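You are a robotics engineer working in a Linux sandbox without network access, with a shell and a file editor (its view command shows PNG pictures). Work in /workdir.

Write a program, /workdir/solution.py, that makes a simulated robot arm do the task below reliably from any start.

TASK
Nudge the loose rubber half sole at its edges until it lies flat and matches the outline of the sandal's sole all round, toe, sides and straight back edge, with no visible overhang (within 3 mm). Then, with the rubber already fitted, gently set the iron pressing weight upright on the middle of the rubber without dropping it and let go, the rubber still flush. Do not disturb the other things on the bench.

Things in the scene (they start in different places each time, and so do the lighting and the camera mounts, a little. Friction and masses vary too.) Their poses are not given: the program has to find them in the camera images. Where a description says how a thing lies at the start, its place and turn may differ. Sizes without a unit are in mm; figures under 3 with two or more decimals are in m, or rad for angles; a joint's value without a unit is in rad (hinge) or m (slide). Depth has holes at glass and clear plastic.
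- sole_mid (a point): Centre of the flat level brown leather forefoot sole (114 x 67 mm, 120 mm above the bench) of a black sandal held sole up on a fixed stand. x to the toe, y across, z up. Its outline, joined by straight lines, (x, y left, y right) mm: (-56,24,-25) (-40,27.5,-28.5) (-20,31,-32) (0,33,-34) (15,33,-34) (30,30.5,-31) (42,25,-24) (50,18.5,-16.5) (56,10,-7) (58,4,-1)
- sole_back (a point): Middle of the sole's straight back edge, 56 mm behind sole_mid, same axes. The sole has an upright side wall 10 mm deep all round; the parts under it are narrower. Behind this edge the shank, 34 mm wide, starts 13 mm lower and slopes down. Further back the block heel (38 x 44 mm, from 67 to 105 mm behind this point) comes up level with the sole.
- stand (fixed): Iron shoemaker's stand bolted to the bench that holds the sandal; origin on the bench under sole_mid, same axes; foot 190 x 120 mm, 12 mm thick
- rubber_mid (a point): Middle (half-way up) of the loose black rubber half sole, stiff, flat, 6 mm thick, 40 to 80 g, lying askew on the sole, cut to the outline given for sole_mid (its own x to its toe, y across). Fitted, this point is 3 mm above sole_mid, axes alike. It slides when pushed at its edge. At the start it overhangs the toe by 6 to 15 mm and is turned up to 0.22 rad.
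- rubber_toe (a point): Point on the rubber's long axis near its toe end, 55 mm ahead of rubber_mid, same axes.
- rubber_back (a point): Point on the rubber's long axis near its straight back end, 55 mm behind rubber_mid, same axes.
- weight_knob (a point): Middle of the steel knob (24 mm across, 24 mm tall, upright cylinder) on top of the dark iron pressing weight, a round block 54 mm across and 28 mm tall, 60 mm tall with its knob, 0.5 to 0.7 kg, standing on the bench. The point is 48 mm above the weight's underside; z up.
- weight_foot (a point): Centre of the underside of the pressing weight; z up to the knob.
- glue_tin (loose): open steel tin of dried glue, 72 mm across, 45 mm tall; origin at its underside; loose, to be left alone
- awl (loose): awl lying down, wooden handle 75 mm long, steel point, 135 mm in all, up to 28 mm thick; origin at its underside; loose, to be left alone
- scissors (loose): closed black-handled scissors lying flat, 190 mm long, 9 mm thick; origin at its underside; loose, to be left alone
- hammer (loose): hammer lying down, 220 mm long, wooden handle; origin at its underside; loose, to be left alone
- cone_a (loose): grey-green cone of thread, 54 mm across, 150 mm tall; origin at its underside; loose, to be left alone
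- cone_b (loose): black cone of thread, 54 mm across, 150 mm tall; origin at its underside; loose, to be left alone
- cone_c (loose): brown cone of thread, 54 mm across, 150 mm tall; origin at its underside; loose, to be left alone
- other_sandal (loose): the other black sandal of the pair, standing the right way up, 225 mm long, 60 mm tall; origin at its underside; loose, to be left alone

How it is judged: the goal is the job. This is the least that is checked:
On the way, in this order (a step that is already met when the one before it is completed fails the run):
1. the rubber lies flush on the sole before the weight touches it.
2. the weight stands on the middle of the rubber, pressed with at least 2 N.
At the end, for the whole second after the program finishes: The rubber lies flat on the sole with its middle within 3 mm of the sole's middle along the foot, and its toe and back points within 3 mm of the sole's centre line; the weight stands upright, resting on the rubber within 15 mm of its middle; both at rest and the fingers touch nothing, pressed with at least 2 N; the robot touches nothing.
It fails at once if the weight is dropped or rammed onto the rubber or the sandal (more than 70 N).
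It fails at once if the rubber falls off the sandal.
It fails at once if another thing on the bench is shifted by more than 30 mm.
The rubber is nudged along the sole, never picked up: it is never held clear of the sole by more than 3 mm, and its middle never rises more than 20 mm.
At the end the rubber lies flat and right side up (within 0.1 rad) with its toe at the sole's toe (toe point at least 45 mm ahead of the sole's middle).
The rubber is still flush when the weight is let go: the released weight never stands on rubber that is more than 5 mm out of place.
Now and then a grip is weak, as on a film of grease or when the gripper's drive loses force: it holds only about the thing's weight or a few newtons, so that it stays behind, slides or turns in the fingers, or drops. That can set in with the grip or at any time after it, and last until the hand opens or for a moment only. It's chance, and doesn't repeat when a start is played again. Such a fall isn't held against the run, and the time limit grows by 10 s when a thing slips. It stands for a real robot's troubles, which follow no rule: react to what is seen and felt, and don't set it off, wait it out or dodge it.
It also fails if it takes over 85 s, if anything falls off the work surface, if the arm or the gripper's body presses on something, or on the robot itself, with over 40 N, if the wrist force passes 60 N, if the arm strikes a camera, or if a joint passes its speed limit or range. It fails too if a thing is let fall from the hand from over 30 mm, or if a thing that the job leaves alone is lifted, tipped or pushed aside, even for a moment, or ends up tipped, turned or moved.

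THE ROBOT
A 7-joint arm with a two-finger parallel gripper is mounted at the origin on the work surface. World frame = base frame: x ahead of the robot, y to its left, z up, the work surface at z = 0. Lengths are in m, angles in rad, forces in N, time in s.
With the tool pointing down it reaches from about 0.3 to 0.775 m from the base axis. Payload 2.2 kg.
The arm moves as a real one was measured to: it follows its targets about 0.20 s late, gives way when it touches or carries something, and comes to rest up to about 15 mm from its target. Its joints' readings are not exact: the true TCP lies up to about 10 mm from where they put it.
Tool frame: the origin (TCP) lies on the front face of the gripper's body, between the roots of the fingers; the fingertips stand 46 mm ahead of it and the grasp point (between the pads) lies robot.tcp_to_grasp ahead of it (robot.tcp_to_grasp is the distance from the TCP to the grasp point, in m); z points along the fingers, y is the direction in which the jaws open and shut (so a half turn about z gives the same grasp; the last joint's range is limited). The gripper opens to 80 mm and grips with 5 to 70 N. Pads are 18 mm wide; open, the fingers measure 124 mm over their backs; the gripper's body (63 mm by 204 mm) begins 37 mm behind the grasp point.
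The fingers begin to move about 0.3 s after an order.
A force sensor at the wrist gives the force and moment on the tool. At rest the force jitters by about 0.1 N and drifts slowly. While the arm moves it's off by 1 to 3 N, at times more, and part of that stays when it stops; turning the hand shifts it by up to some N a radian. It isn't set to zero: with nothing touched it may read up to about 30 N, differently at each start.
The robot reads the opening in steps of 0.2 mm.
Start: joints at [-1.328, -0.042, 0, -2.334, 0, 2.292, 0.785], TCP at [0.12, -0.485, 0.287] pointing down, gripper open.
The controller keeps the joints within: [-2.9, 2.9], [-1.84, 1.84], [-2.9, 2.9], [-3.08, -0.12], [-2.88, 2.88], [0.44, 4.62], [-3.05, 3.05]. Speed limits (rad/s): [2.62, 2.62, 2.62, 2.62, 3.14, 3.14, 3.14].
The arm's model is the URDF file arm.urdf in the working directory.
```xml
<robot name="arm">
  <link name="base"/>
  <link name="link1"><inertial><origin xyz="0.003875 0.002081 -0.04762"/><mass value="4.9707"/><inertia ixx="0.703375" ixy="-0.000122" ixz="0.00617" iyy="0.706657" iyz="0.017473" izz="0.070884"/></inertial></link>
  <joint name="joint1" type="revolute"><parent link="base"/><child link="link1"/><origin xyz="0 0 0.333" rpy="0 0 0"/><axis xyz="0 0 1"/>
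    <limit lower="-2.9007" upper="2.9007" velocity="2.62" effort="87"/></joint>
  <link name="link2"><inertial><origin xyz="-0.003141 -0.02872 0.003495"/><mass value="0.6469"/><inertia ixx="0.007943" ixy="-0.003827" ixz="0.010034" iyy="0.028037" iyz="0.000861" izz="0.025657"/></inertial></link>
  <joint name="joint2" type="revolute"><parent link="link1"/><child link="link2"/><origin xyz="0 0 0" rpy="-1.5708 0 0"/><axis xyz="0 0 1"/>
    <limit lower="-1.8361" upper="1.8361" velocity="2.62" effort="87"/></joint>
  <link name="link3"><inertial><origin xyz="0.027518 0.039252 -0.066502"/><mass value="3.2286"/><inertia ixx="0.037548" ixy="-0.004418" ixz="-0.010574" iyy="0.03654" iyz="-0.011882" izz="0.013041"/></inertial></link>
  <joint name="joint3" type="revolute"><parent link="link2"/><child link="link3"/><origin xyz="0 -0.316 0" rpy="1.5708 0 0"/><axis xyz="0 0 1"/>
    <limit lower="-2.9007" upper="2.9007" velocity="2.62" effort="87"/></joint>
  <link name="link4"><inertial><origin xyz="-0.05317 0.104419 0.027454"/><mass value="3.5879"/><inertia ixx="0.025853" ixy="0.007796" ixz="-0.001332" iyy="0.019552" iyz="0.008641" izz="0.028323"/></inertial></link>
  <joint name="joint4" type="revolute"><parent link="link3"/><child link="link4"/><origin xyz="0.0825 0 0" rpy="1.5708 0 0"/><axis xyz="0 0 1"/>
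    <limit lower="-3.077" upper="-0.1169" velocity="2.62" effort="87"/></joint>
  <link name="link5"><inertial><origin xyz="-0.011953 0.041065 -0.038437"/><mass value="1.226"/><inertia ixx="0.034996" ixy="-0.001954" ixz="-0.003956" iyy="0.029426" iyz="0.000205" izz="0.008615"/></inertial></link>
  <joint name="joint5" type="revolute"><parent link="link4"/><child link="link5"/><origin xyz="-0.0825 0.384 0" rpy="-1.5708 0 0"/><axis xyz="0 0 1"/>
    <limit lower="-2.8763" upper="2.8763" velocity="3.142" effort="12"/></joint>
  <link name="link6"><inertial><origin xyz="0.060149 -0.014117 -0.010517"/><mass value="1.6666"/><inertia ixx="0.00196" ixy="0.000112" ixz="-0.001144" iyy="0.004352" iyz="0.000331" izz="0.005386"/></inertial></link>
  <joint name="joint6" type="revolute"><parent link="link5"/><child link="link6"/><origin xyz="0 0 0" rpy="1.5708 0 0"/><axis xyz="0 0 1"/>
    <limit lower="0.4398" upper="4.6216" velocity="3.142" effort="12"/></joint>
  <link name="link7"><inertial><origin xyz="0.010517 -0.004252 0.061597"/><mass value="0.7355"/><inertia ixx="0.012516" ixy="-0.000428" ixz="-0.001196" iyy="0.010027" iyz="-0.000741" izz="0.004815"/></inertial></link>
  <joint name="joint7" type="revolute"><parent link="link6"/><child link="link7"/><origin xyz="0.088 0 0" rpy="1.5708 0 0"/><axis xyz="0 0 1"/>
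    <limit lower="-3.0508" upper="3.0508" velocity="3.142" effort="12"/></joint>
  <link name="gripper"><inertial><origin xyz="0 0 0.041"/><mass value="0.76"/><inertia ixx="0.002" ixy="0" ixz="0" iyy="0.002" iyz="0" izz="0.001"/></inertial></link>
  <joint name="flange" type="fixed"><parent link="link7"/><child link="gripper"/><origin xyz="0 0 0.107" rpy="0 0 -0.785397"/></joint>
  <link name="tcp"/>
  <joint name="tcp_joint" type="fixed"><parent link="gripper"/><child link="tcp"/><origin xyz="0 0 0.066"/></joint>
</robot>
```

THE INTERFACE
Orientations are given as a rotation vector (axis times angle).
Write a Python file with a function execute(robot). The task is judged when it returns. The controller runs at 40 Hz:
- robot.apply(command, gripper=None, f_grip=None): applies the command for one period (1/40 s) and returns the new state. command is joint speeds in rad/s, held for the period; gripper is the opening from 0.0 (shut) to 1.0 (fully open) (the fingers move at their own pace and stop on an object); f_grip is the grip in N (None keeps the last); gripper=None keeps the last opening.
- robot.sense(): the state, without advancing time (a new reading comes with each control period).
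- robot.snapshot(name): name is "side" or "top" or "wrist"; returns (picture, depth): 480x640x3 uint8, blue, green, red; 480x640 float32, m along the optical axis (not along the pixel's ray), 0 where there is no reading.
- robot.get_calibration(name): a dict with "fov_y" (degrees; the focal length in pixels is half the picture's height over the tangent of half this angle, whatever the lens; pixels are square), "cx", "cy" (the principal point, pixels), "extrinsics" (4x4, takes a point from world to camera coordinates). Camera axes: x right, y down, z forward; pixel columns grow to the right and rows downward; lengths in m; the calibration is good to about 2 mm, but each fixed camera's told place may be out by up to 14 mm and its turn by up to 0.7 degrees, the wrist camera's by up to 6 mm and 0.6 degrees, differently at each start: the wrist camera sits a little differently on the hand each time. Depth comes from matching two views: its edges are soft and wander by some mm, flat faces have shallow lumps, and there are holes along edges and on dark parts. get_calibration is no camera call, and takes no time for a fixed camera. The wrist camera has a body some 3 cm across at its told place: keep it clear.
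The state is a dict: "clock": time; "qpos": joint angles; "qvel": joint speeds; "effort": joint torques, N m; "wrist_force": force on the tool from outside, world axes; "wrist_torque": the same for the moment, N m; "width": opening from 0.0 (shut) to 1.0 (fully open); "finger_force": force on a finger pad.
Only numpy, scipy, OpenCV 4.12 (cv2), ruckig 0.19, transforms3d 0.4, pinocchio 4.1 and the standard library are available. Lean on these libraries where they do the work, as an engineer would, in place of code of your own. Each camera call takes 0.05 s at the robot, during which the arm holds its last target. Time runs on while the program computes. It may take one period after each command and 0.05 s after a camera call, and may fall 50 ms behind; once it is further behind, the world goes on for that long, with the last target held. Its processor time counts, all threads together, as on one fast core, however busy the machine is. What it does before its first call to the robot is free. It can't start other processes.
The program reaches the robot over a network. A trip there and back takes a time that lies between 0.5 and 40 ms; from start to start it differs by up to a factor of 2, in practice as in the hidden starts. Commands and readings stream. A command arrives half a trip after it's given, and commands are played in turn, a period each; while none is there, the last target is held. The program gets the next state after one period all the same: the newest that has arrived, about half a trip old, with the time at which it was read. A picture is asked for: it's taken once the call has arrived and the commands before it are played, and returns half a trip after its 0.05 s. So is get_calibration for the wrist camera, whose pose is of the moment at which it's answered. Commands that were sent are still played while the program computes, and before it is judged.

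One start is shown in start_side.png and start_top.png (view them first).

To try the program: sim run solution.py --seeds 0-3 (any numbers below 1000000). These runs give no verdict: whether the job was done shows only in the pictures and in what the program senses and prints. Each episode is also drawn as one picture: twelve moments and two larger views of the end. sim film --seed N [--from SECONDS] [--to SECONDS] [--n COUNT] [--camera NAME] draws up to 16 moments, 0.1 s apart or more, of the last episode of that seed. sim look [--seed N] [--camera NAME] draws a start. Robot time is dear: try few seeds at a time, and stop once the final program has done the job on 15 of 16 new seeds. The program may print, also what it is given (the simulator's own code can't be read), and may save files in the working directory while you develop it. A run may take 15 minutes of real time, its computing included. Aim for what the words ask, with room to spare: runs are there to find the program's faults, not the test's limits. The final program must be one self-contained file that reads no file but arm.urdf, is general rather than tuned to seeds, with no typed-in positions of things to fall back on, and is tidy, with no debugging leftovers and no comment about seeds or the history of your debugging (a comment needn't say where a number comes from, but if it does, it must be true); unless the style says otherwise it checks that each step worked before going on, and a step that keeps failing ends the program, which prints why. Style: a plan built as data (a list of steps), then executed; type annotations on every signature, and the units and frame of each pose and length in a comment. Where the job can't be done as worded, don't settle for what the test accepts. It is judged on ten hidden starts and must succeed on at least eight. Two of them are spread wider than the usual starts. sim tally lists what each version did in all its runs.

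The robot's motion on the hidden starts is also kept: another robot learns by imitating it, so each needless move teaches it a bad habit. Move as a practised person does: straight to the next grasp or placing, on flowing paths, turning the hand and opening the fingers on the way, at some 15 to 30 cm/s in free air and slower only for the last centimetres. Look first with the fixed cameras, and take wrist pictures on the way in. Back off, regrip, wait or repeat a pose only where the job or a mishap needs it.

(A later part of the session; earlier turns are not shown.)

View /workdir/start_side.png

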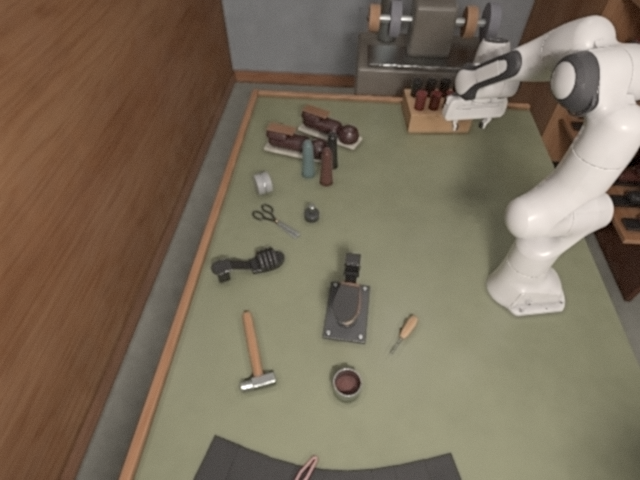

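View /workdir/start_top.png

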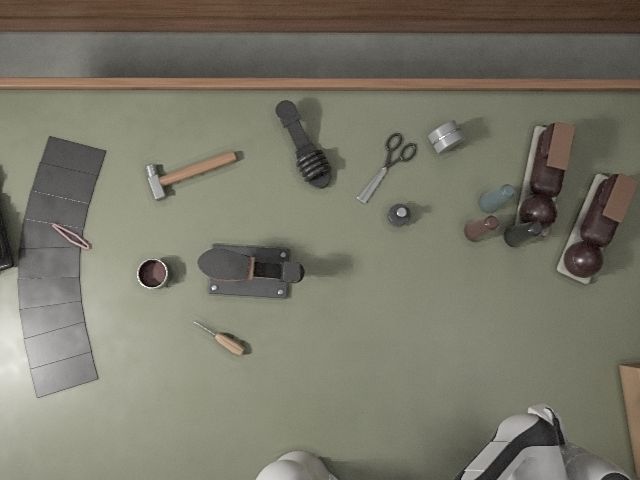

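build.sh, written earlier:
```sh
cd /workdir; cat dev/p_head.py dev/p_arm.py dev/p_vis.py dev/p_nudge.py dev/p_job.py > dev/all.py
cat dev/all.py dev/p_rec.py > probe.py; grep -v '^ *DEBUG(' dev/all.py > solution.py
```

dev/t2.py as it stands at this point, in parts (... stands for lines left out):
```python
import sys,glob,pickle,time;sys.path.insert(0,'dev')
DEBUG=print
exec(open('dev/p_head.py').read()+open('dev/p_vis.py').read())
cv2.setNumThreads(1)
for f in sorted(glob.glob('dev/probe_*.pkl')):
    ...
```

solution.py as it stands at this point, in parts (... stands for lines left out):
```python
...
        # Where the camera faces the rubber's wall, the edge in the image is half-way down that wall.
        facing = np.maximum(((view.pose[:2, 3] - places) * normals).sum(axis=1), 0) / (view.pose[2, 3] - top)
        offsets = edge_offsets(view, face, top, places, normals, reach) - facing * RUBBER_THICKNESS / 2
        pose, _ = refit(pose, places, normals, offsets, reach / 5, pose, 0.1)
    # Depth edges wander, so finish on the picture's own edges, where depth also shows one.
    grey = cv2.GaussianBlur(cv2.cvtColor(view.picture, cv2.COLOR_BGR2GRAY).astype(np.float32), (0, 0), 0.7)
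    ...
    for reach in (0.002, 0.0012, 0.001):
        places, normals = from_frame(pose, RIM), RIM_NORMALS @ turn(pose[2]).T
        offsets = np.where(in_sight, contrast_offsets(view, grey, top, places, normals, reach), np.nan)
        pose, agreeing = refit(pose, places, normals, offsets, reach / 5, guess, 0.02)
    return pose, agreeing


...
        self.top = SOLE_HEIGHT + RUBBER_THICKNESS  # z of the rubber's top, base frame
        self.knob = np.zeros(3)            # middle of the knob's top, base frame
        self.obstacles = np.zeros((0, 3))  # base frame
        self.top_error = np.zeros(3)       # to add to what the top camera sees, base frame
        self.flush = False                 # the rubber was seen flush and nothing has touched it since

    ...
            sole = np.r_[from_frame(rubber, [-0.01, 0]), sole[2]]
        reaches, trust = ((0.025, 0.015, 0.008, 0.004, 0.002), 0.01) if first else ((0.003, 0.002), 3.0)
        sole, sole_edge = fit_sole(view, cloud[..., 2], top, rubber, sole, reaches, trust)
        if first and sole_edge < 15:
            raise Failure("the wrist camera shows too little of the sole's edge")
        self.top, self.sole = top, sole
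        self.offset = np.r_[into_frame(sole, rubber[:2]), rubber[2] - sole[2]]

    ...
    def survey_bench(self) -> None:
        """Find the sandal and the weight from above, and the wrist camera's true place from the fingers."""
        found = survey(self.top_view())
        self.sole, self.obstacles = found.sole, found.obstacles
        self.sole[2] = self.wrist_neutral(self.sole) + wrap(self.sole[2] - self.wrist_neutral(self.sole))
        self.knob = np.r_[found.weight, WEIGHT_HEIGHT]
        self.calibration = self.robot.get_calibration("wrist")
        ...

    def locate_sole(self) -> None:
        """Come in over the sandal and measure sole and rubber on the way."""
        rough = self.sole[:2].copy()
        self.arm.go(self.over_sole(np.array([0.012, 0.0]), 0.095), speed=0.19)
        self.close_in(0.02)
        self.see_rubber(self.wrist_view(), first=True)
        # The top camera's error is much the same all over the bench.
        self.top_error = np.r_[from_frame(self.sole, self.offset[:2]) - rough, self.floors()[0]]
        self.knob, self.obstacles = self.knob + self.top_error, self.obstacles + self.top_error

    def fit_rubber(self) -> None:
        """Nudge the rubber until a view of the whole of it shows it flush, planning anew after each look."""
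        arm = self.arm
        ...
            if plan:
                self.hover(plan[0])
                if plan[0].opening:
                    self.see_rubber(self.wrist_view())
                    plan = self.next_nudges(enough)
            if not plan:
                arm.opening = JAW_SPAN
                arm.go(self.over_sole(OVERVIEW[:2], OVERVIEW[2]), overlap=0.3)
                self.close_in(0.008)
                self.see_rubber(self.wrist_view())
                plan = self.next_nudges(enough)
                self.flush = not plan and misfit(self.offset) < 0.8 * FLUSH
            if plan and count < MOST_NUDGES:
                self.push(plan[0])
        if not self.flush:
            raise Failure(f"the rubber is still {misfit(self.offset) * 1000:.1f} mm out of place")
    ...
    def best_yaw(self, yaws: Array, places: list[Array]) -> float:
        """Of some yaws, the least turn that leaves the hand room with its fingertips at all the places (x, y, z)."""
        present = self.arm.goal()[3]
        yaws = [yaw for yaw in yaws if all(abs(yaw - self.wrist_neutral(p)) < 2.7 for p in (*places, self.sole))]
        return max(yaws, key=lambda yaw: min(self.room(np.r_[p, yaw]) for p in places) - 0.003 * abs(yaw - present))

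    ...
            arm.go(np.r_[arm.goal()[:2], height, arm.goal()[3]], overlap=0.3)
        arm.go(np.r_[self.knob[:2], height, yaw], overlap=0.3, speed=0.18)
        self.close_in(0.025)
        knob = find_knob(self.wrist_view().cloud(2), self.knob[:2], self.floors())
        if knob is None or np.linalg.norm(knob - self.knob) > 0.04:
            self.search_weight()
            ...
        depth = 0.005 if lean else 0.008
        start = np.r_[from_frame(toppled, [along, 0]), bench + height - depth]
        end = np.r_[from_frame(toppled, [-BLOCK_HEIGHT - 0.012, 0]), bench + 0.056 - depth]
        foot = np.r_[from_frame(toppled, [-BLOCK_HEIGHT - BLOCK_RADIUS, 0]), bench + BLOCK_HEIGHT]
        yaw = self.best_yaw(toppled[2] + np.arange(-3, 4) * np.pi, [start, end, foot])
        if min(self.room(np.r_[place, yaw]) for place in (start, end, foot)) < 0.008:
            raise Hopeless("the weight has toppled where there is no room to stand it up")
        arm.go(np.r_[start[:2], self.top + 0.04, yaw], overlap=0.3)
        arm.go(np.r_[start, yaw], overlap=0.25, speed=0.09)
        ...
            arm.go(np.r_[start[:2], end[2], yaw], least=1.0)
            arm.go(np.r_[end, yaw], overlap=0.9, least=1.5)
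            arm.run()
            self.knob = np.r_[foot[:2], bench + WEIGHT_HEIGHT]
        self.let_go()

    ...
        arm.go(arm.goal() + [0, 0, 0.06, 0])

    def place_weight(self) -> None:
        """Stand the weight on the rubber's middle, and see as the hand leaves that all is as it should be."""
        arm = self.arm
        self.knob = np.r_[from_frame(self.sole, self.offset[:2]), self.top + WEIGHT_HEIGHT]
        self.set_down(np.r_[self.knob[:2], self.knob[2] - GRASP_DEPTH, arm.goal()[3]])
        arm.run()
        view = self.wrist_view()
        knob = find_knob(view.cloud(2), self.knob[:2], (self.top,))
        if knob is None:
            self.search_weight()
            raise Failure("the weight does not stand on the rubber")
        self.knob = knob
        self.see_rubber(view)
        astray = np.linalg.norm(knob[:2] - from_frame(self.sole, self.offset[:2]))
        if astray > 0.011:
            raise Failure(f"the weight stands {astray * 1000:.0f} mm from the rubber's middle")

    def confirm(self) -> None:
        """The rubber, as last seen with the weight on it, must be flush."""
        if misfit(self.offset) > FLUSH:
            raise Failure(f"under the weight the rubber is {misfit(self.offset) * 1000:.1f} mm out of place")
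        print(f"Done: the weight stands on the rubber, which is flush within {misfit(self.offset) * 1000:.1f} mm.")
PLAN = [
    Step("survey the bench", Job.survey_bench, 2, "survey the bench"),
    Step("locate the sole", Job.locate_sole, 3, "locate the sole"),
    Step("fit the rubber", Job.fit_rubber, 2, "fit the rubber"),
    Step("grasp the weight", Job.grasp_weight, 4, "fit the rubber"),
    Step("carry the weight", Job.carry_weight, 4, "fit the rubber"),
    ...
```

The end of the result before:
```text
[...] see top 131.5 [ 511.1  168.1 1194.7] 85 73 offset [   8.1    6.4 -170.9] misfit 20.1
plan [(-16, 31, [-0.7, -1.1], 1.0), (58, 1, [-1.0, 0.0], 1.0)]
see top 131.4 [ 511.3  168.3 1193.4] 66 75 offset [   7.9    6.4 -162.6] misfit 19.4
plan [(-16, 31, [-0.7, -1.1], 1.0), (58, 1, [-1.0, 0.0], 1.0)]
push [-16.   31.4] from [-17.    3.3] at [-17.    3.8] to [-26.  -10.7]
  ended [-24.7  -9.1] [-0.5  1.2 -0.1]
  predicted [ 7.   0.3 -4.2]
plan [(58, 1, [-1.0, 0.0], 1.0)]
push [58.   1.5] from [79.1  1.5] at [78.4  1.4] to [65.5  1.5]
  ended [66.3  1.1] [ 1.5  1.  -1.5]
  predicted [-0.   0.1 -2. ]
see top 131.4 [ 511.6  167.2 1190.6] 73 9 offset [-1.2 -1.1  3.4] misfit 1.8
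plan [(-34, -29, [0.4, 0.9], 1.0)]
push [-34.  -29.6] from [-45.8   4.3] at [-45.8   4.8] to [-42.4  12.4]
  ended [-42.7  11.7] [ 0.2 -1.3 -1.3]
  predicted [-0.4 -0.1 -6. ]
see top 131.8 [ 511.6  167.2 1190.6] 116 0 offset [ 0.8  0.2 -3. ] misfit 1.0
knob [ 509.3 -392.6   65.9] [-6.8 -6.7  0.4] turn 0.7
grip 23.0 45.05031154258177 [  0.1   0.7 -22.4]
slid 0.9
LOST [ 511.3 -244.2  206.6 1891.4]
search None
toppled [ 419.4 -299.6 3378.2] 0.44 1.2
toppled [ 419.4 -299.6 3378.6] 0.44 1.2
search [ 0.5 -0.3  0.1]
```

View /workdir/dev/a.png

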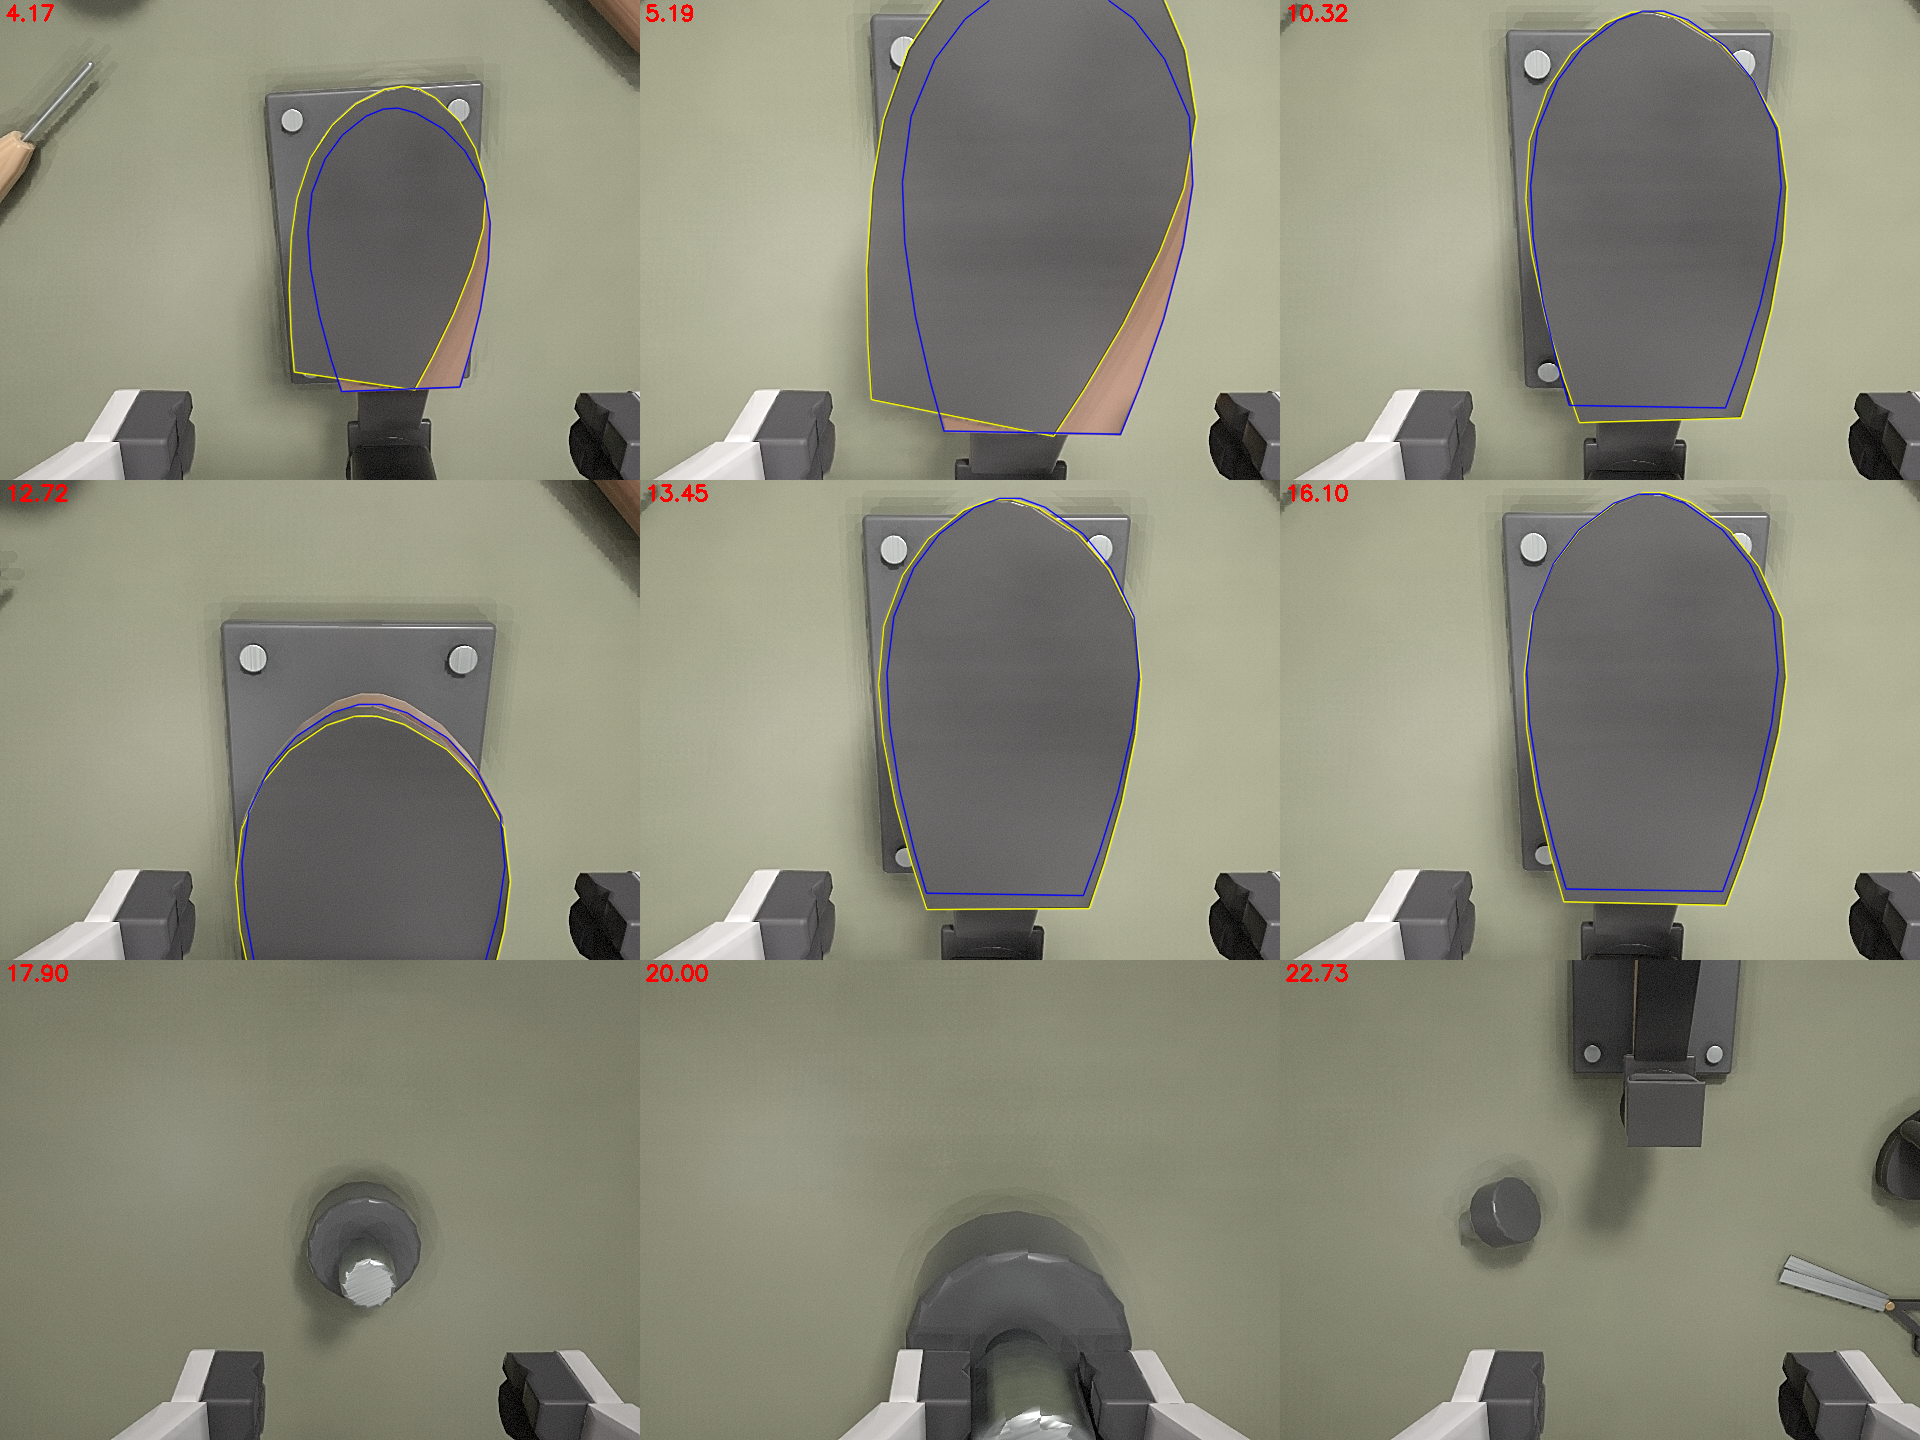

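```bash
cd /workdir; python3 - <<'E'
def R(a,b):
    global s
    assert a in s,a
    s=s.replace(a,b)
s=open('dev/p_vis.py').read()
R("pose, _ = refit(pose, places, normals, offsets, reach / 5, pose, 0.1)","pose, by_depth = refit(pose, places, normals, offsets, reach / 5, pose, 0.1)")
R("pose, agreeing = refit(pose, places, normals, offsets, reach / 5, guess, 0.02)\n    return pose, agreeing","pose, by_picture = refit(pose, places, normals, offsets, reach / 5, guess, 0.02)\n    return pose, max(by_depth, by_picture)")
open('dev/p_vis.py','w').write(s)
s=open('dev/p_job.py').read()
R('''        foot = np.r_[from_frame(toppled, [-BLOCK_HEIGHT - BLOCK_RADIUS, 0]), bench + BLOCK_HEIGHT]
        yaw = self.best_yaw(toppled[2] + np.arange(-3, 4) * np.pi, [start, end, foot])
        if min(self.room(np.r_[place, yaw]) for place in (start, end, foot)) < 0.008:
''','''        foot = from_frame(toppled, [-BLOCK_HEIGHT - BLOCK_RADIUS, 0])
        yaw = self.best_yaw(toppled[2] + np.arange(-3, 4) * np.pi, [start, end])
        room_to_stand = np.hypot(*(self.obstacles[:, :2] - foot).T).min() - BLOCK_RADIUS
        if min(self.room(np.r_[start, yaw]), self.room(np.r_[end, yaw]), room_to_stand) < 0.008:
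''')
R("np.r_[foot[:2], bench","np.r_[foot, bench")
R("< 2.7 for p","< 2.8 for p")
R('''                    self.see_rubber(self.wrist_view())
                    plan = self.next_nudges(enough)
            if not plan:''','''                    self.see_rubber(self.wrist_view())
                    # With the hand already there, even a small nudge is worth making.
                    here = [nudge for nudge in self.next_nudges(0.001)[:1]
                            if abs(nudge.hand[0] - plan[0].hand[0]) < 0.025]
                    plan = here or self.next_nudges(enough)
            if not plan:''')
R('''        rough = self.sole[:2].copy()
''','')
R("- rough, self","- self.surveyed, self")
R('''        self.sole, self.obstacles = found.sole, found.obstacles
''','''        self.sole, self.surveyed, self.obstacles = found.sole, found.sole[:2].copy(), found.obstacles
''')
R('''        self.top_error = np.zeros(3) ''','''        self.surveyed = np.zeros(2)        # (x, y) of the rubber as the top camera saw it, base frame
        self.top_error = np.zeros(3) ''')
R('''        if first and sole_edge < 15:
''','''        if first and sole_edge < 15:
            self.sole[:2] = rubber[:2]  # so that the next look is better aimed
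''')
R('''        view = self.wrist_view()
        knob = find_knob(view.cloud(2)''','''        knob = find_knob(self.wrist_view().cloud(2)''')
R("        self.see_rubber(view)\n        astray","        astray")
R('''        """The rubber, as last seen with the weight on it, must be flush."""
''','''        """See that the rubber is still flush with the weight on it."""
        self.see_rubber(self.wrist_view())
''')
R("and see as the hand leaves that all is as it should be","and see it stand there once the hand has left")
R("def fit_rubber(self)","def nudge_rubber(self)");R("Job.fit_rubber","Job.nudge_rubber")
open('dev/p_job.py','w').write(s)
E
sh dev/build.sh; cat solution.py; awk 'length>120' solution.py
```

```text
"""Fit the rubber half sole on the sandal, then stand the pressing weight on it.

Units are m, rad, N and s. Frames:
  base  the robot's base, z up, the bench at z = 0;
  tool  origin at the TCP, z along the fingers, y across the jaws;
  sole  origin at the middle of the sole's face, x to the toe, y across, z up.
A flat pose is (x, y, yaw). A hand pose is (x, y, z, yaw) in the base frame: the point between
the fingertips, fingers straight down, and the heading of the tool's x axis (the camera's side).
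"""
from __future__ import annotations

from dataclasses import dataclass
from typing import Any, Callable

import cv2
import numpy as np
import pinocchio as pin
from scipy import ndimage, optimize, spatial

Array = np.ndarray

# The things (m). OUTLINE is the sole's and the rubber's, each in its own frame, anticlockwise.
STATIONS = np.array([(-56, 24, -25), (-40, 27.5, -28.5), (-20, 31, -32), (0, 33, -34), (15, 33, -34),
                     (30, 30.5, -31), (42, 25, -24), (50, 18.5, -16.5), (56, 10, -7), (58, 4, -1)]) / 1000
OUTLINE = np.vstack([STATIONS[:, [0, 2]], STATIONS[::-1, :2]])
HEEL = np.array([(-161, -22), (-123, -22), (-123, 22), (-161, 22)]) / 1000  # its top face, sole frame
SOLE_HEIGHT = 0.120
RUBBER_THICKNESS = 0.006
BLOCK_RADIUS, BLOCK_HEIGHT = 0.027, 0.028
KNOB_RADIUS, WEIGHT_HEIGHT = 0.012, 0.060

# The hand (m, tool frame).
TIP = 0.046           # TCP to fingertips
JAW_SPAN = 0.080      # full opening
PAD_HALF = 0.009      # half a pad's width
PAD_FACE = 0.0405     # the middle to a pad's face, fully open
PAD_SHOULDER = 0.028  # TCP to the ledge where a pad begins
BODY_HALF = np.array([0.032, 0.102])  # half the gripper body's size along x and y

REACH = (0.28, 0.79)  # m from the base's axis, with the fingers down
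DT = 1 / 40      # s, the control period
EXPOSURE = 0.05  # s from the taking of a picture to the end of the camera call


class Failure(Exception):
    """A step could not be done; the message says why."""


class Hopeless(Failure):
    """A failure that trying again cannot mend."""


def wrap(angle: float) -> float:
    return (angle + np.pi) % (2 * np.pi) - np.pi


def turn(angle: float) -> Array:
    c, s = np.cos(angle), np.sin(angle)
    return np.array([[c, -s], [s, c]])


def from_frame(pose: Array, points: Array) -> Array:
    """Points (x, y) given in the flat pose's frame, expressed in its parent frame."""
    return np.asarray(points) @ turn(pose[2]).T + pose[:2]


def into_frame(pose: Array, points: Array) -> Array:
    """The inverse of from_frame."""
    return (np.asarray(points) - pose[:2]) @ turn(pose[2])


# ---------------------------------------------------------------------------------- the arm

@dataclass
class Stroke:
    """A minimum-jerk change of the hand pose. Strokes that overlap add up to a flowing path."""
    start: float     # s, on the arm's clock
    duration: float  # s
    shift: Array     # change of hand pose, base frame

    def at(self, time: float) -> Array:
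        """Rows: the shift made so far, its rate and its acceleration."""
        u = min(max((time - self.start) / self.duration, 0.0), 1.0)
        return np.outer([u ** 3 * (10 - 15 * u + 6 * u * u), 30 * (u * (1 - u)) ** 2 / self.duration,
                         60 * u * (1 - u) * (1 - 2 * u) / self.duration ** 2], self.shift)


class Arm:
    """Makes the hand follow strokes, offsetting the soft servo's lag, friction and sag."""

    # Servo model, fitted to logged joint torques.
    JOINT_STIFFNESS = np.array([37, 37, 55, 28, 34, 26, 10.4])        # N m/rad
    TOOL_STIFFNESS = np.array([320, 320, 320, 14, 14, 14])            # N/m, N m/rad
    JOINT_DAMPING = np.array([4.6, 7.5, 7.0, 6.3, 3.6, 2.6, 1.3])     # N m s/rad
    TOOL_DAMPING = np.array([30, 30, 30, 2, 2, 2])                    # N s/m, N m s/rad
    FRICTION = np.array([0.65, 1.15, 0.45, 0.88, 1.05, 0.52, 0.37])   # N m
    TORQUE_BIAS = np.array([0.15, -1.1, 0.1, 0.2, 0.1, 0.05, 0.02])   # N m
    DELAY = 0.08                                                      # s, command to reading
    GAIN, RATE_GAIN = 1.0, 0.1                                        # on the joint error; s, on its rate
    MAX_RATE = 1.9                                                    # rad/s, of any joint's target

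    def __init__(self, robot: Any, model: pin.Model) -> None:
        self.robot, self.model, self.data = robot, model, model.createData()
        self.frame = model.getFrameId("tcp")
        self.state = robot.sense()
        self.history = [self.state]
        self.target = np.array(self.state["qpos"])  # the servo's joint target
        self.wanted = self.target.copy()            # joints of the hand pose wanted DELAY from now
        self.trail = [(0.0, np.r_[self.wanted, np.zeros(7)])]
        self.origin = self.hand()                   # hand pose before the strokes
        self.strokes: list[Stroke] = []
        self.time = 0.0
        self.drive = np.zeros(7)                    # share of each joint's friction fed forward
        self.load = self.carried = 0.0              # N: the weight to bear, and the part borne so far
        self.opening, self.grip = JAW_SPAN, 20.0    # orders to the fingers: m, N

    def tool(self, joints: Array) -> Array:
        """4x4 pose of the tool in the base frame."""
        pin.framesForwardKinematics(self.model, self.data, joints)
        return self.data.oMf[self.frame].homogeneous

    def hand(self) -> Array:
        """The measured hand pose."""
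        tool = self.tool(self.state["qpos"])
        return np.r_[tool[:3, 3] + TIP * tool[:3, 2], np.arctan2(tool[1, 0], tool[0, 0])]

    def gap(self) -> float:
        """The measured opening, m."""
        return self.state["width"] * JAW_SPAN

    def force(self, periods: int = 3) -> Array:
        """The wrist force, base axes, averaged over the last periods; it is not zeroed."""
        return np.mean([state["wrist_force"] for state in self.history[-periods:]], axis=0)

    def goal(self) -> Array:
        """The hand pose at which the strokes end."""
        return self.origin + sum(stroke.shift for stroke in self.strokes)

    def end(self) -> float:
        """The time at which the strokes end."""
        return max([self.time + self.DELAY] + [s.start + s.duration for s in self.strokes])

    def go(self, pose: Array, overlap: float = 0.0, speed: float = 0.22, least: float = 0.5) -> Stroke:
        """Queue a stroke to a hand pose, starting `overlap` s before the others end; `speed` is its mean."""
        shift = pose - self.goal()
        length = float(np.linalg.norm(shift[:3]))
        duration = max(least, length / speed, 3.2 * length ** 0.5, abs(shift[3]) / 0.9)
        self.strokes.append(Stroke(max(self.end() - overlap, self.time + self.DELAY), duration, shift))
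        return self.strokes[-1]

    def halt(self) -> None:
        """Drop the strokes and stay where the hand is, as on a touch."""
        self.origin, self.strokes = np.r_[self.hand()[:3], self.path(self.time)[0, 3]], []
        self.trail = [(self.time, np.r_[self.state["qpos"], np.zeros(7)])]

    def brake(self) -> None:
        """Drop the strokes and slow to a stop, on the second half of a stroke that has the present speed."""
        now, duration = self.time + self.DELAY, 0.7
        pose, rate, _ = self.path(now)
        shift = rate * duration / 1.875
        self.origin, self.strokes = pose - shift / 2, [Stroke(now - duration / 2, duration, shift)]

    def path(self, time: float) -> Array:
        """Rows: the wanted hand pose at a time, its rate and its acceleration."""
        motion = sum((stroke.at(time) for stroke in self.strokes), np.zeros((3, 4)))
        motion[0] += self.origin
        return motion

    def run(self, until: float | None = None, stop: Callable[[], bool] | None = None) -> bool:
        """Play the strokes to a time (their end by default); True if `stop` cut them short."""
        until = self.end() if until is None else until
        while self.time < until:
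            self.tick()
            if stop is not None and stop():
                return True
        return False

    def wait(self, done: Callable[[], bool], limit: float) -> bool:
        """Play on until `done`, for `limit` s at most; True if it came about."""
        return done() or self.run(self.time + limit, done)

    def tick(self) -> None:
        """One control period."""
        ahead = self.time + self.DELAY
        while self.strokes and self.strokes[0].start + self.strokes[0].duration < self.time:
            self.origin = self.origin + self.strokes.pop(0).shift
        pose, rate, acceleration = self.path(ahead)
        down = np.diag([1.0, -1.0, -1.0])
        down[:2, :2] = turn(pose[3]) @ down[:2, :2]
        for _ in range(2):
            tool = self.tool(self.wanted)
            jacobian = pin.computeFrameJacobian(self.model, self.data, self.wanted, self.frame,
                                                pin.LOCAL_WORLD_ALIGNED)
            miss = np.r_[pose[:3] + [0, 0, TIP] - tool[:3, 3], pin.log3(down @ tool[:3, :3].T)]
            # Joint 3 is left out, which keeps the elbow upright.
            inverse = np.linalg.pinv(jacobian * [1, 1, 0, 1, 1, 1, 1], rcond=0.01)
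            self.wanted = np.clip(self.wanted + inverse @ miss, self.model.lowerPositionLimit + 0.1,
                                  self.model.upperPositionLimit - 0.1)
        speeds = inverse @ np.r_[rate[:3], 0, 0, rate[3]]
        accelerations = inverse @ np.r_[acceleration[:3], 0, 0, acceleration[3]]
        self.trail = self.trail[-8:] + [(ahead, np.r_[self.wanted, speeds])]
        due = interpolate(self.trail, self.time)
        error, lag = due[:7] - self.state["qpos"], due[7:] - self.state["qvel"]

        stiffness = np.diag(self.JOINT_STIFFNESS) + jacobian.T * self.TOOL_STIFFNESS @ jacobian
        damping = np.diag(self.JOINT_DAMPING) + jacobian.T * self.TOOL_DAMPING @ jacobian
        self.drive += 0.5 * (np.tanh((speeds + 0.04 * accelerations + 2.0 * error) / 0.01) - self.drive)
        self.carried += np.clip(self.load - self.carried, -20 * DT, 20 * DT)
        gravity = pin.computeGeneralizedGravity(self.model, self.data, self.wanted).copy()
        torque = (pin.rnea(self.model, self.data, self.wanted, speeds, accelerations) - gravity
                  + damping @ speeds + self.FRICTION * self.drive + self.TORQUE_BIAS + jacobian[2] * self.carried)
        target = self.wanted + self.GAIN * error + self.RATE_GAIN * lag + np.linalg.solve(stiffness, torque)

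        command = (target - self.target) / DT
        command /= max(1.0, np.abs(command).max() / self.MAX_RATE)
        self.target = self.target + command * DT
        self.note(self.robot.apply(command, gripper=self.opening / JAW_SPAN, f_grip=self.grip))

    def note(self, state: dict) -> None:
        """Take in a new state. The arm's clock skips little, so a long pause makes no jump in the path."""
        self.time += float(np.clip(state["clock"] - self.state["clock"], 0.0, 4 * DT))
        self.state = state
        self.history = self.history[-40:] + [state]

    def snapshot(self) -> tuple[tuple[Array, Array], Array]:
        """A wrist picture with its depth, and the tool's 4x4 pose (base frame) when it was taken."""
        shot = self.robot.snapshot("wrist")
        self.note(self.robot.sense())
        joints = [(state["clock"], state["qpos"]) for state in self.history[-6:]]
        return shot, self.tool(interpolate(joints, self.state["clock"] - EXPOSURE))


def interpolate(samples: list[tuple[float, Array]], time: float) -> Array:
    """The vector at a time, from (time, vector) samples in order."""
    times, values = zip(*samples)
    return np.array([np.interp(time, times, column) for column in np.transpose(values)])


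# ---------------------------------------------------------------------------------- seeing

@dataclass
class View:
    """A picture with its depth and the camera that took it."""
    picture: Array
    depth: Array   # m along the optical axis, 0 where there is none
    focal: float   # pixels
    centre: Array  # principal point, pixels
    pose: Array    # 4x4, the camera in the frame that points are given in

    @staticmethod
    def of(shot: tuple[Array, Array], calibration: dict, pose: Array) -> View:
        focal = shot[1].shape[0] / 2 / np.tan(np.radians(calibration["fov_y"]) / 2)
        return View(shot[0], shot[1], focal, np.array([calibration["cx"], calibration["cy"]]), pose)

    def cloud(self, step: int = 1) -> Array:
        """The point seen by every step-th pixel, as an image; NaN where there is no depth."""
        depth = self.depth[::step, ::step]
        depth = np.where(depth > 0, depth, np.nan)
        across = (np.arange(0, self.depth.shape[1], step) - self.centre[0]) / self.focal
        down = (np.arange(0, self.depth.shape[0], step) - self.centre[1]) / self.focal
        points = np.dstack([across * depth, down[:, None] * depth, depth]).astype(np.float32)
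        return cv2.transform(points, self.pose[:3])

    def sample(self, image: Array, places: Array, height: float) -> Array:
        """An image's values where a 2-D array of places (x, y) at a height is seen; NaN outside it."""
        points = (np.dstack([places, np.full(places.shape[:2], height)]) - self.pose[:3, 3]) @ self.pose[:3, :3]
        pixels = (points[..., :2] / points[..., 2:] * self.focal + self.centre).astype(np.float32)
        return cv2.remap(image, pixels, None, cv2.INTER_LINEAR, borderValue=np.nan)


def commonest(values: Array, width: float) -> float:
    """The middle of the densest cluster, about `width` wide, among the values."""
    if values.size < 20:
        raise Failure("too little depth where a face was expected")
    counts, edges = np.histogram(values, np.arange(values.min(), values.max() + width, width / 4))
    middle = edges[np.argmax(ndimage.uniform_filter1d(counts.astype(float), 5, mode="constant"))]
    for _ in range(3):
        middle = values[np.abs(values - middle) < width].mean()
    return float(middle)


def bench_tilt(points: Array) -> tuple[Array, Array]:
    """The rotation that levels the bench among base-frame points (n x 3), and a point on the bench."""
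    points = points[np.abs(points[:, 2]) < 0.05]
    near = np.abs(points[:, 2] - commonest(points[:, 2], 0.008)) < 0.015
    rows = np.c_[points[:, :2], np.ones(len(points))]
    for tolerance in (0.010, 0.006, 0.004, 0.004):
        plane = np.linalg.lstsq(rows[near], points[near, 2], rcond=None)[0]
        near = np.abs(rows @ plane - points[:, 2]) < tolerance
    return pin.exp3(np.array([-plane[1], plane[0], 0.0])), points[near].mean(axis=0)


def mount_error(view: View) -> Array:
    """How far the open fingers appear from where they are, in a tool-frame wrist view (m, tool frame)."""
    points = view.cloud()[view.depth.shape[0] // 2:].reshape(-1, 3)
    points = points[(np.abs(points[:, 0]) < 0.025) & (np.abs(points[:, 2] - 0.037) < 0.019)]
    corners = []
    for side in (-1, 1):
< truncated lines 299-824 >
... * 1000:.1f} mm out of place")

    def next_nudges(self, enough: float) -> list[Nudge]:
        """The nudges still needed; none if the misfit is under `enough` (m)."""
        if misfit(self.offset) < enough:
            return []
        plan = plan_nudges(self.offset, into_frame(self.sole, self.arm.goal()[:2])[0])
        return plan

    def hover(self, nudge: Nudge) -> None:
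        """Move nearly to above a nudge's start, setting the fingers on the way."""
        arm = self.arm
        arm.opening = float(nudge.opening)
        arm.go(self.over_sole(nudge_path(nudge, self.offset)[0], HOVER), overlap=0.3)
        self.close_in(0.008 if nudge.opening else 0.015)
        if nudge.opening and not arm.wait(lambda: arm.gap() > JAW_SPAN - 0.015, 1.5):
            raise Failure("the fingers do not open")

    def push(self, nudge: Nudge) -> None:
        """Go down beside the rubber, push it in to the sole's wall, and start to lift away."""
        arm = self.arm
        start, end = nudge_path(nudge, self.offset)
        if abs(arm.opening - nudge.opening) > 0.01:
            self.hover(nudge)
        above_start = self.over_sole(start, HOVER)
        if np.abs(above_start - arm.goal()).max() > 0.0003:
            arm.go(above_start, overlap=0.3, least=0.3)
        down = arm.go(self.over_sole(start, REACH_DOWN), overlap=0.3, least=0.6)
        arm.run(down.start + 0.1)
        free = arm.force(10)
        if arm.run(arm.end() - 0.2, lambda: arm.force()[2] - free[2] > 6):
            arm.halt()
            arm.go(above_start)
            arm.run()
            self.see_rubber(self.wrist_view())
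            return
        if not arm.wait(lambda: abs(arm.gap() - nudge.opening) < 0.008, 1.5):
            raise Failure("the fingers do not follow their order")
        arm.go(self.over_sole(end, REACH_DOWN), overlap=0.12, speed=0.025)
        if arm.run(arm.end() - 0.06, lambda: np.linalg.norm((arm.force() - free)[:2]) > 8):
            arm.halt()
        if nudge.opening == 0 and nudge.share == 1:  # the end wall has been felt, which beats having seen it
            short = np.clip(into_frame(self.sole, arm.hand()[:2])[0] - nudge.hand[0], -0.001, 0.001)
            self.sole = np.r_[from_frame(self.sole, [0.7 * short, 0.0]), self.sole[2]]
        pushed = overhangs(self.offset[None], nudge.place[None])[0] * nudge.share
        self.offset = after_nudges(self.offset[None], nudge[None], pushed)[0][0]
        away = end + nudge.normal * 0.004
        arm.go(self.over_sole(away, REACH_DOWN), overlap=0.05, least=0.35)
        arm.go(self.over_sole(away, HOVER), overlap=0.25, least=0.55)

    def room(self, pose: Array) -> float:
        """The least gap (m, up to 0.035) between other things and the fingers, body or camera at a hand pose."""
        # Middle (x, y in the hand's flat frame), half size, and the underside's height over the fingertips.
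        parts = [((0, 0), (PAD_HALF, KNOB_OPENING / 2 + 0.022), 0.0), ((0, 0), BODY_HALF, TIP),
                 (self.mount[:2, 3] * [1, -1], (0.02, 0.02), TIP - self.mount[2, 3] - 0.025)]
        room = 0.035
        for middle, half, underside in parts:
            tall = self.obstacles[self.obstacles[:, 2] > pose[2] + underside - 0.02, :2]
            gaps = np.maximum(np.abs(into_frame(pose[[0, 1, 3]], tall) - middle) - half, 0)
            room = np.hypot(*gaps.T).min(initial=room)
        return room

    def best_yaw(self, yaws: Array, places: list[Array]) -> float:
        """Of some yaws, the least turn that leaves the hand room with its fingertips at all the places (x, y, z)."""
        present = self.arm.goal()[3]
        yaws = [yaw for yaw in yaws if all(abs(yaw - self.wrist_neutral(p)) < 2.8 for p in (*places, self.sole))]
        return max(yaws, key=lambda yaw: min(self.room(np.r_[p, yaw]) for p in places) - 0.003 * abs(yaw - present))

    def grasp_weight(self) -> None:
        """Go to the weight, measure its knob on the way in, and take hold of it."""
        arm = self.arm
        arm.opening, arm.grip = KNOB_OPENING, GRIP
        yaw = self.best_yaw(arm.goal()[3] + np.arange(-30, 31) * 0.1, [self.knob - [0, 0, GRASP_DEPTH]])
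        height = max(self.knob[2] + 0.06, self.clear_height(arm.goal()[:2], self.knob[:2]) + 0.02)
        if arm.goal()[2] < min(height, self.top):  # back among the things after a slip: rise before turning
            arm.go(np.r_[arm.goal()[:2], height, arm.goal()[3]], overlap=0.3)
        arm.go(np.r_[self.knob[:2], height, yaw], overlap=0.3, speed=0.18)
        self.close_in(0.025)
        knob = find_knob(self.wrist_view().cloud(2), self.knob[:2], self.floors())
        if knob is None or np.linalg.norm(knob - self.knob) > 0.04:
            self.search_weight()
            raise Failure("the weight is not where it was last seen")
        self.knob = knob
        arm.go(np.r_[knob[:2], height, yaw], overlap=0.4, least=0.4)
        down = arm.go(np.r_[knob[:2], knob[2] - GRASP_DEPTH, yaw], overlap=0.4, speed=0.1)
        arm.run(down.start + 0.3 * down.duration)
        free = arm.force(10)
        if arm.run(arm.end() - 0.3, lambda: arm.force()[2] - free[2] > 10):
            arm.halt()
            self.let_go()
            raise Failure("the fingers met something on the way down to the knob")
        arm.opening = 0.0
        held = arm.wait(lambda: arm.state["finger_force"] > 0.6 * GRIP, 1.3)
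        if not held or abs(arm.gap() - 2 * KNOB_RADIUS) > 0.004:
            self.let_go()
            raise Failure("the fingers have no firm hold of the knob")

    def search_weight(self) -> None:
        """Look for the weight from high over the place where it was last; stand it up if it has toppled."""
        arm = self.arm
        for attempt in range(4):
            arm.opening, yaw = KNOB_OPENING, arm.goal()[3]
            if arm.goal()[2] < self.top + 0.05:
                arm.go(np.r_[arm.goal()[:2], self.top + 0.07, yaw], overlap=0.5)
            arm.go(np.r_[self.knob[:2] + turn(yaw) @ [0.03, 0], self.top + (0.08 if attempt else 0.19), yaw], overlap=0.4)
            arm.run()
            cloud = self.wrist_view().cloud()
            knob = find_knob(cloud, self.knob[:2], self.floors())
            if knob is not None:
                self.knob = knob
                if knob[2] < self.top and np.linalg.norm(knob[:2] - self.sole[:2]) < 0.2:
                    self.flush = False  # it may have struck the rubber as it fell
                return
            toppled = find_toppled(cloud, self.floors()[0])
            if toppled is not None:
                self.stand_up(*toppled)
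            elif not self.spot_from_above():
                raise Hopeless("the weight is nowhere to be seen")
        raise Hopeless("the weight cannot be stood up again")

    def spot_from_above(self) -> bool:
        """Take as the weight's place whatever has newly appeared on the bench, in the top camera's view."""
        tops = map_points(height_map(self.top_view()), 0.035, 0.07) + self.top_error
        tops = tops[spatial.KDTree(self.obstacles[:, :2]).query(tops[:, :2])[0] > 0.02]
        crowds = spatial.KDTree(tops[:, :2]).query_ball_point(tops[:, :2], 0.03, return_length=True)
        if crowds.max(initial=0) < 25:
            return False
        self.knob[:2] = tops[crowds.argmax(), :2]
        return REACH[0] < np.linalg.norm(self.knob[:2]) < REACH[1]

    def stand_up(self, toppled: Array, lean: float) -> None:
        """Swing a toppled weight (see find_toppled) up by its knob, held lightly enough to turn in the fingers."""
        arm, bench = self.arm, self.floors()[0]
        # Along the knob and over the bench: the place held, and the fingertips' depth under it.
        along, height = turn(-lean) @ [0.024, BLOCK_RADIUS]
        depth = 0.005 if lean else 0.008
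        start = np.r_[from_frame(toppled, [along, 0]), bench + height - depth]
        end = np.r_[from_frame(toppled, [-BLOCK_HEIGHT - 0.012, 0]), bench + 0.056 - depth]
        foot = from_frame(toppled, [-BLOCK_HEIGHT - BLOCK_RADIUS, 0])
        yaw = self.best_yaw(toppled[2] + np.arange(-3, 4) * np.pi, [start, end])
        room_to_stand = np.hypot(*(self.obstacles[:, :2] - foot).T).min() - BLOCK_RADIUS
        if min(self.room(np.r_[start, yaw]), self.room(np.r_[end, yaw]), room_to_stand) < 0.008:
            raise Hopeless("the weight has toppled where there is no room to stand it up")
        arm.go(np.r_[start[:2], self.top + 0.04, yaw], overlap=0.3)
        arm.go(np.r_[start, yaw], overlap=0.25, speed=0.09)
        arm.run(arm.end() - 0.2)
        arm.opening, arm.grip = 0.0, LIGHT_GRIP
        if arm.wait(lambda: arm.state["finger_force"] > 0.7 * LIGHT_GRIP, 1.5) and not self.dropped():
            arm.load = WEIGHT_FORCE / 2
            arm.go(np.r_[start[:2], end[2], yaw], least=1.0)
            arm.go(np.r_[end, yaw], overlap=0.9, least=1.5)
            arm.run()
            self.knob = np.r_[foot, bench + WEIGHT_HEIGHT]
        self.let_go()

    def dropped(self) -> bool:
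        """The fingers have closed past the knob's width."""
        return self.arm.gap() < 2 * KNOB_RADIUS - 0.006

    def slid(self) -> float:
        """How far the weight has slid down in the fingers, m, from where its block is seen."""
        shot, _ = self.arm.snapshot()
        points = View.of(shot, self.calibration, self.mount).cloud(2).reshape(-1, 3)
        block = points[(np.abs(np.hypot(points[:, 0], points[:, 1]) - 0.019) < 0.004) & (points[:, 0] > 0.012), 2]
        return commonest(block, 0.002) - (TIP + WEIGHT_HEIGHT - BLOCK_HEIGHT - GRASP_DEPTH)

    def carry_weight(self) -> None:
        """Lift the weight and take it to above the rubber's middle, minding that it stays in the fingers."""
        arm = self.arm
        start = arm.goal()
        middle = from_frame(self.sole, self.offset[:2])
        hang = WEIGHT_HEIGHT - GRASP_DEPTH
        height = max(self.top, self.clear_height(start[:2], middle) - 0.005, start[2] - hang) + hang + 0.03

        arm.load = WEIGHT_FORCE
        lift = arm.go(np.r_[start[:2], height, start[3]])
        if not arm.run(lift.start + 0.3 * lift.duration, self.dropped):
            slid = self.slid()
            if slid > GRASP_DEPTH - 0.003:
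                self.lose_weight()
            if slid > 0.006:
                arm.brake()
                self.set_down(start)
                raise Failure("the weight slid in the fingers")
            arm.go(np.r_[middle, height, start[3]], overlap=0.65, speed=0.17)
            if not arm.run(arm.end() - 0.35, self.dropped):
                return
        self.lose_weight()

    def lose_weight(self) -> None:
        """Stop after the weight has left the fingers, and find it again unless it has merely stayed behind."""
        arm = self.arm
        arm.brake()
        arm.load = 0.0
        if np.linalg.norm(arm.hand()[:3] - self.knob) > 0.05:
            self.knob[:2] = arm.hand()[:2]
            self.search_weight()
        raise Failure("the weight slipped out of the fingers")

    def set_down(self, pose: Array) -> None:
        """Lower the weight until it is felt to stand, which is due at a hand pose, and let go."""
        arm = self.arm
        down = arm.go(pose - [0, 0, 0.002, 0], overlap=0.3, speed=0.027, least=0.8)
        arm.run(down.start + 0.3)
        carrying = arm.force(8)[2]

        def stands() -> bool:
            # The force alone could mislead: the hand must also be at the due height, or be held back.
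            height = arm.hand()[2]
            stopped = height < pose[2] + 0.002 or height > arm.path(arm.time)[0, 2] + 0.004
            return (stopped and arm.force(2)[2] - carrying > 3.0) or self.dropped()

        if not arm.run(stop=stands):
            arm.go(pose - [0, 0, 0.012, 0], speed=0.01)
            if not arm.run(stop=stands):
                raise Failure("the weight meets nothing where it should come to stand")
        arm.halt()
        self.let_go()

    def let_go(self) -> None:
        """Open the fingers and start to lift the hand clear of the knob."""
        arm = self.arm
        arm.load, arm.opening = 0.0, JAW_SPAN
        if not arm.wait(lambda: arm.gap() > 2 * KNOB_RADIUS + 0.008, 2.0):
            raise Failure("the fingers do not open")
        arm.go(arm.goal() + [0, 0, 0.06, 0])

    def place_weight(self) -> None:
        """Stand the weight on the rubber's middle, and see it stand there once the hand has left."""
        arm = self.arm
        self.knob = np.r_[from_frame(self.sole, self.offset[:2]), self.top + WEIGHT_HEIGHT]
        self.set_down(np.r_[self.knob[:2], self.knob[2] - GRASP_DEPTH, arm.goal()[3]])
        arm.run()
        knob = find_knob(self.wrist_view().cloud(2), self.knob[:2], (self.top,))
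        if knob is None:
            self.search_weight()
            raise Failure("the weight does not stand on the rubber")
        self.knob = knob
        astray = np.linalg.norm(knob[:2] - from_frame(self.sole, self.offset[:2]))
        if astray > 0.011:
            raise Failure(f"the weight stands {astray * 1000:.0f} mm from the rubber's middle")

    def confirm(self) -> None:
        """See that the rubber is still flush with the weight on it."""
        self.see_rubber(self.wrist_view())
        if misfit(self.offset) > FLUSH:
            raise Failure(f"under the weight the rubber is {misfit(self.offset) * 1000:.1f} mm out of place")
        print(f"Done: the weight stands on the rubber, which is flush within {misfit(self.offset) * 1000:.1f} mm.")


@dataclass(frozen=True)
class Step:
    name: str
    action: Callable[[Job], None]
    tries: int
    retry_from: str  # the step to go back to when this one fails


PLAN = [
    Step("survey the bench", Job.survey_bench, 2, "survey the bench"),
    Step("locate the sole", Job.locate_sole, 3, "locate the sole"),
    Step("fit the rubber", Job.nudge_rubber, 2, "fit the rubber"),
    Step("grasp the weight", Job.grasp_weight, 4, "fit the rubber"),
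    Step("carry the weight", Job.carry_weight, 4, "fit the rubber"),
    Step("place the weight", Job.place_weight, 3, "fit the rubber"),
    Step("confirm the fit", Job.confirm, 1, "confirm the fit"),
]


def execute(robot: Any) -> None:
    """Carry out the plan; a step that keeps failing ends it."""
    cv2.setNumThreads(1)
    job = Job(robot, pin.buildModelFromUrdf("arm.urdf"))
    names, failures, index = [step.name for step in PLAN], [0] * len(PLAN), 0
    while index < len(PLAN):
        step = PLAN[index]
        try:
            step.action(job)
            index += 1
        except Failure as failure:
            failures[index] += 1
            print(f"Could not {step.name}: {failure}.")
            if failures[index] == step.tries or isinstance(failure, Hopeless):
                print("Giving up.")
                job.arm.run()
                return
            index = names.index(step.retry_from)
            arm.go(np.r_[self.knob[:2] + turn(yaw) @ [0.03, 0], self.top + (0.08 if attempt else 0.19), yaw], overlap=0.4)
```

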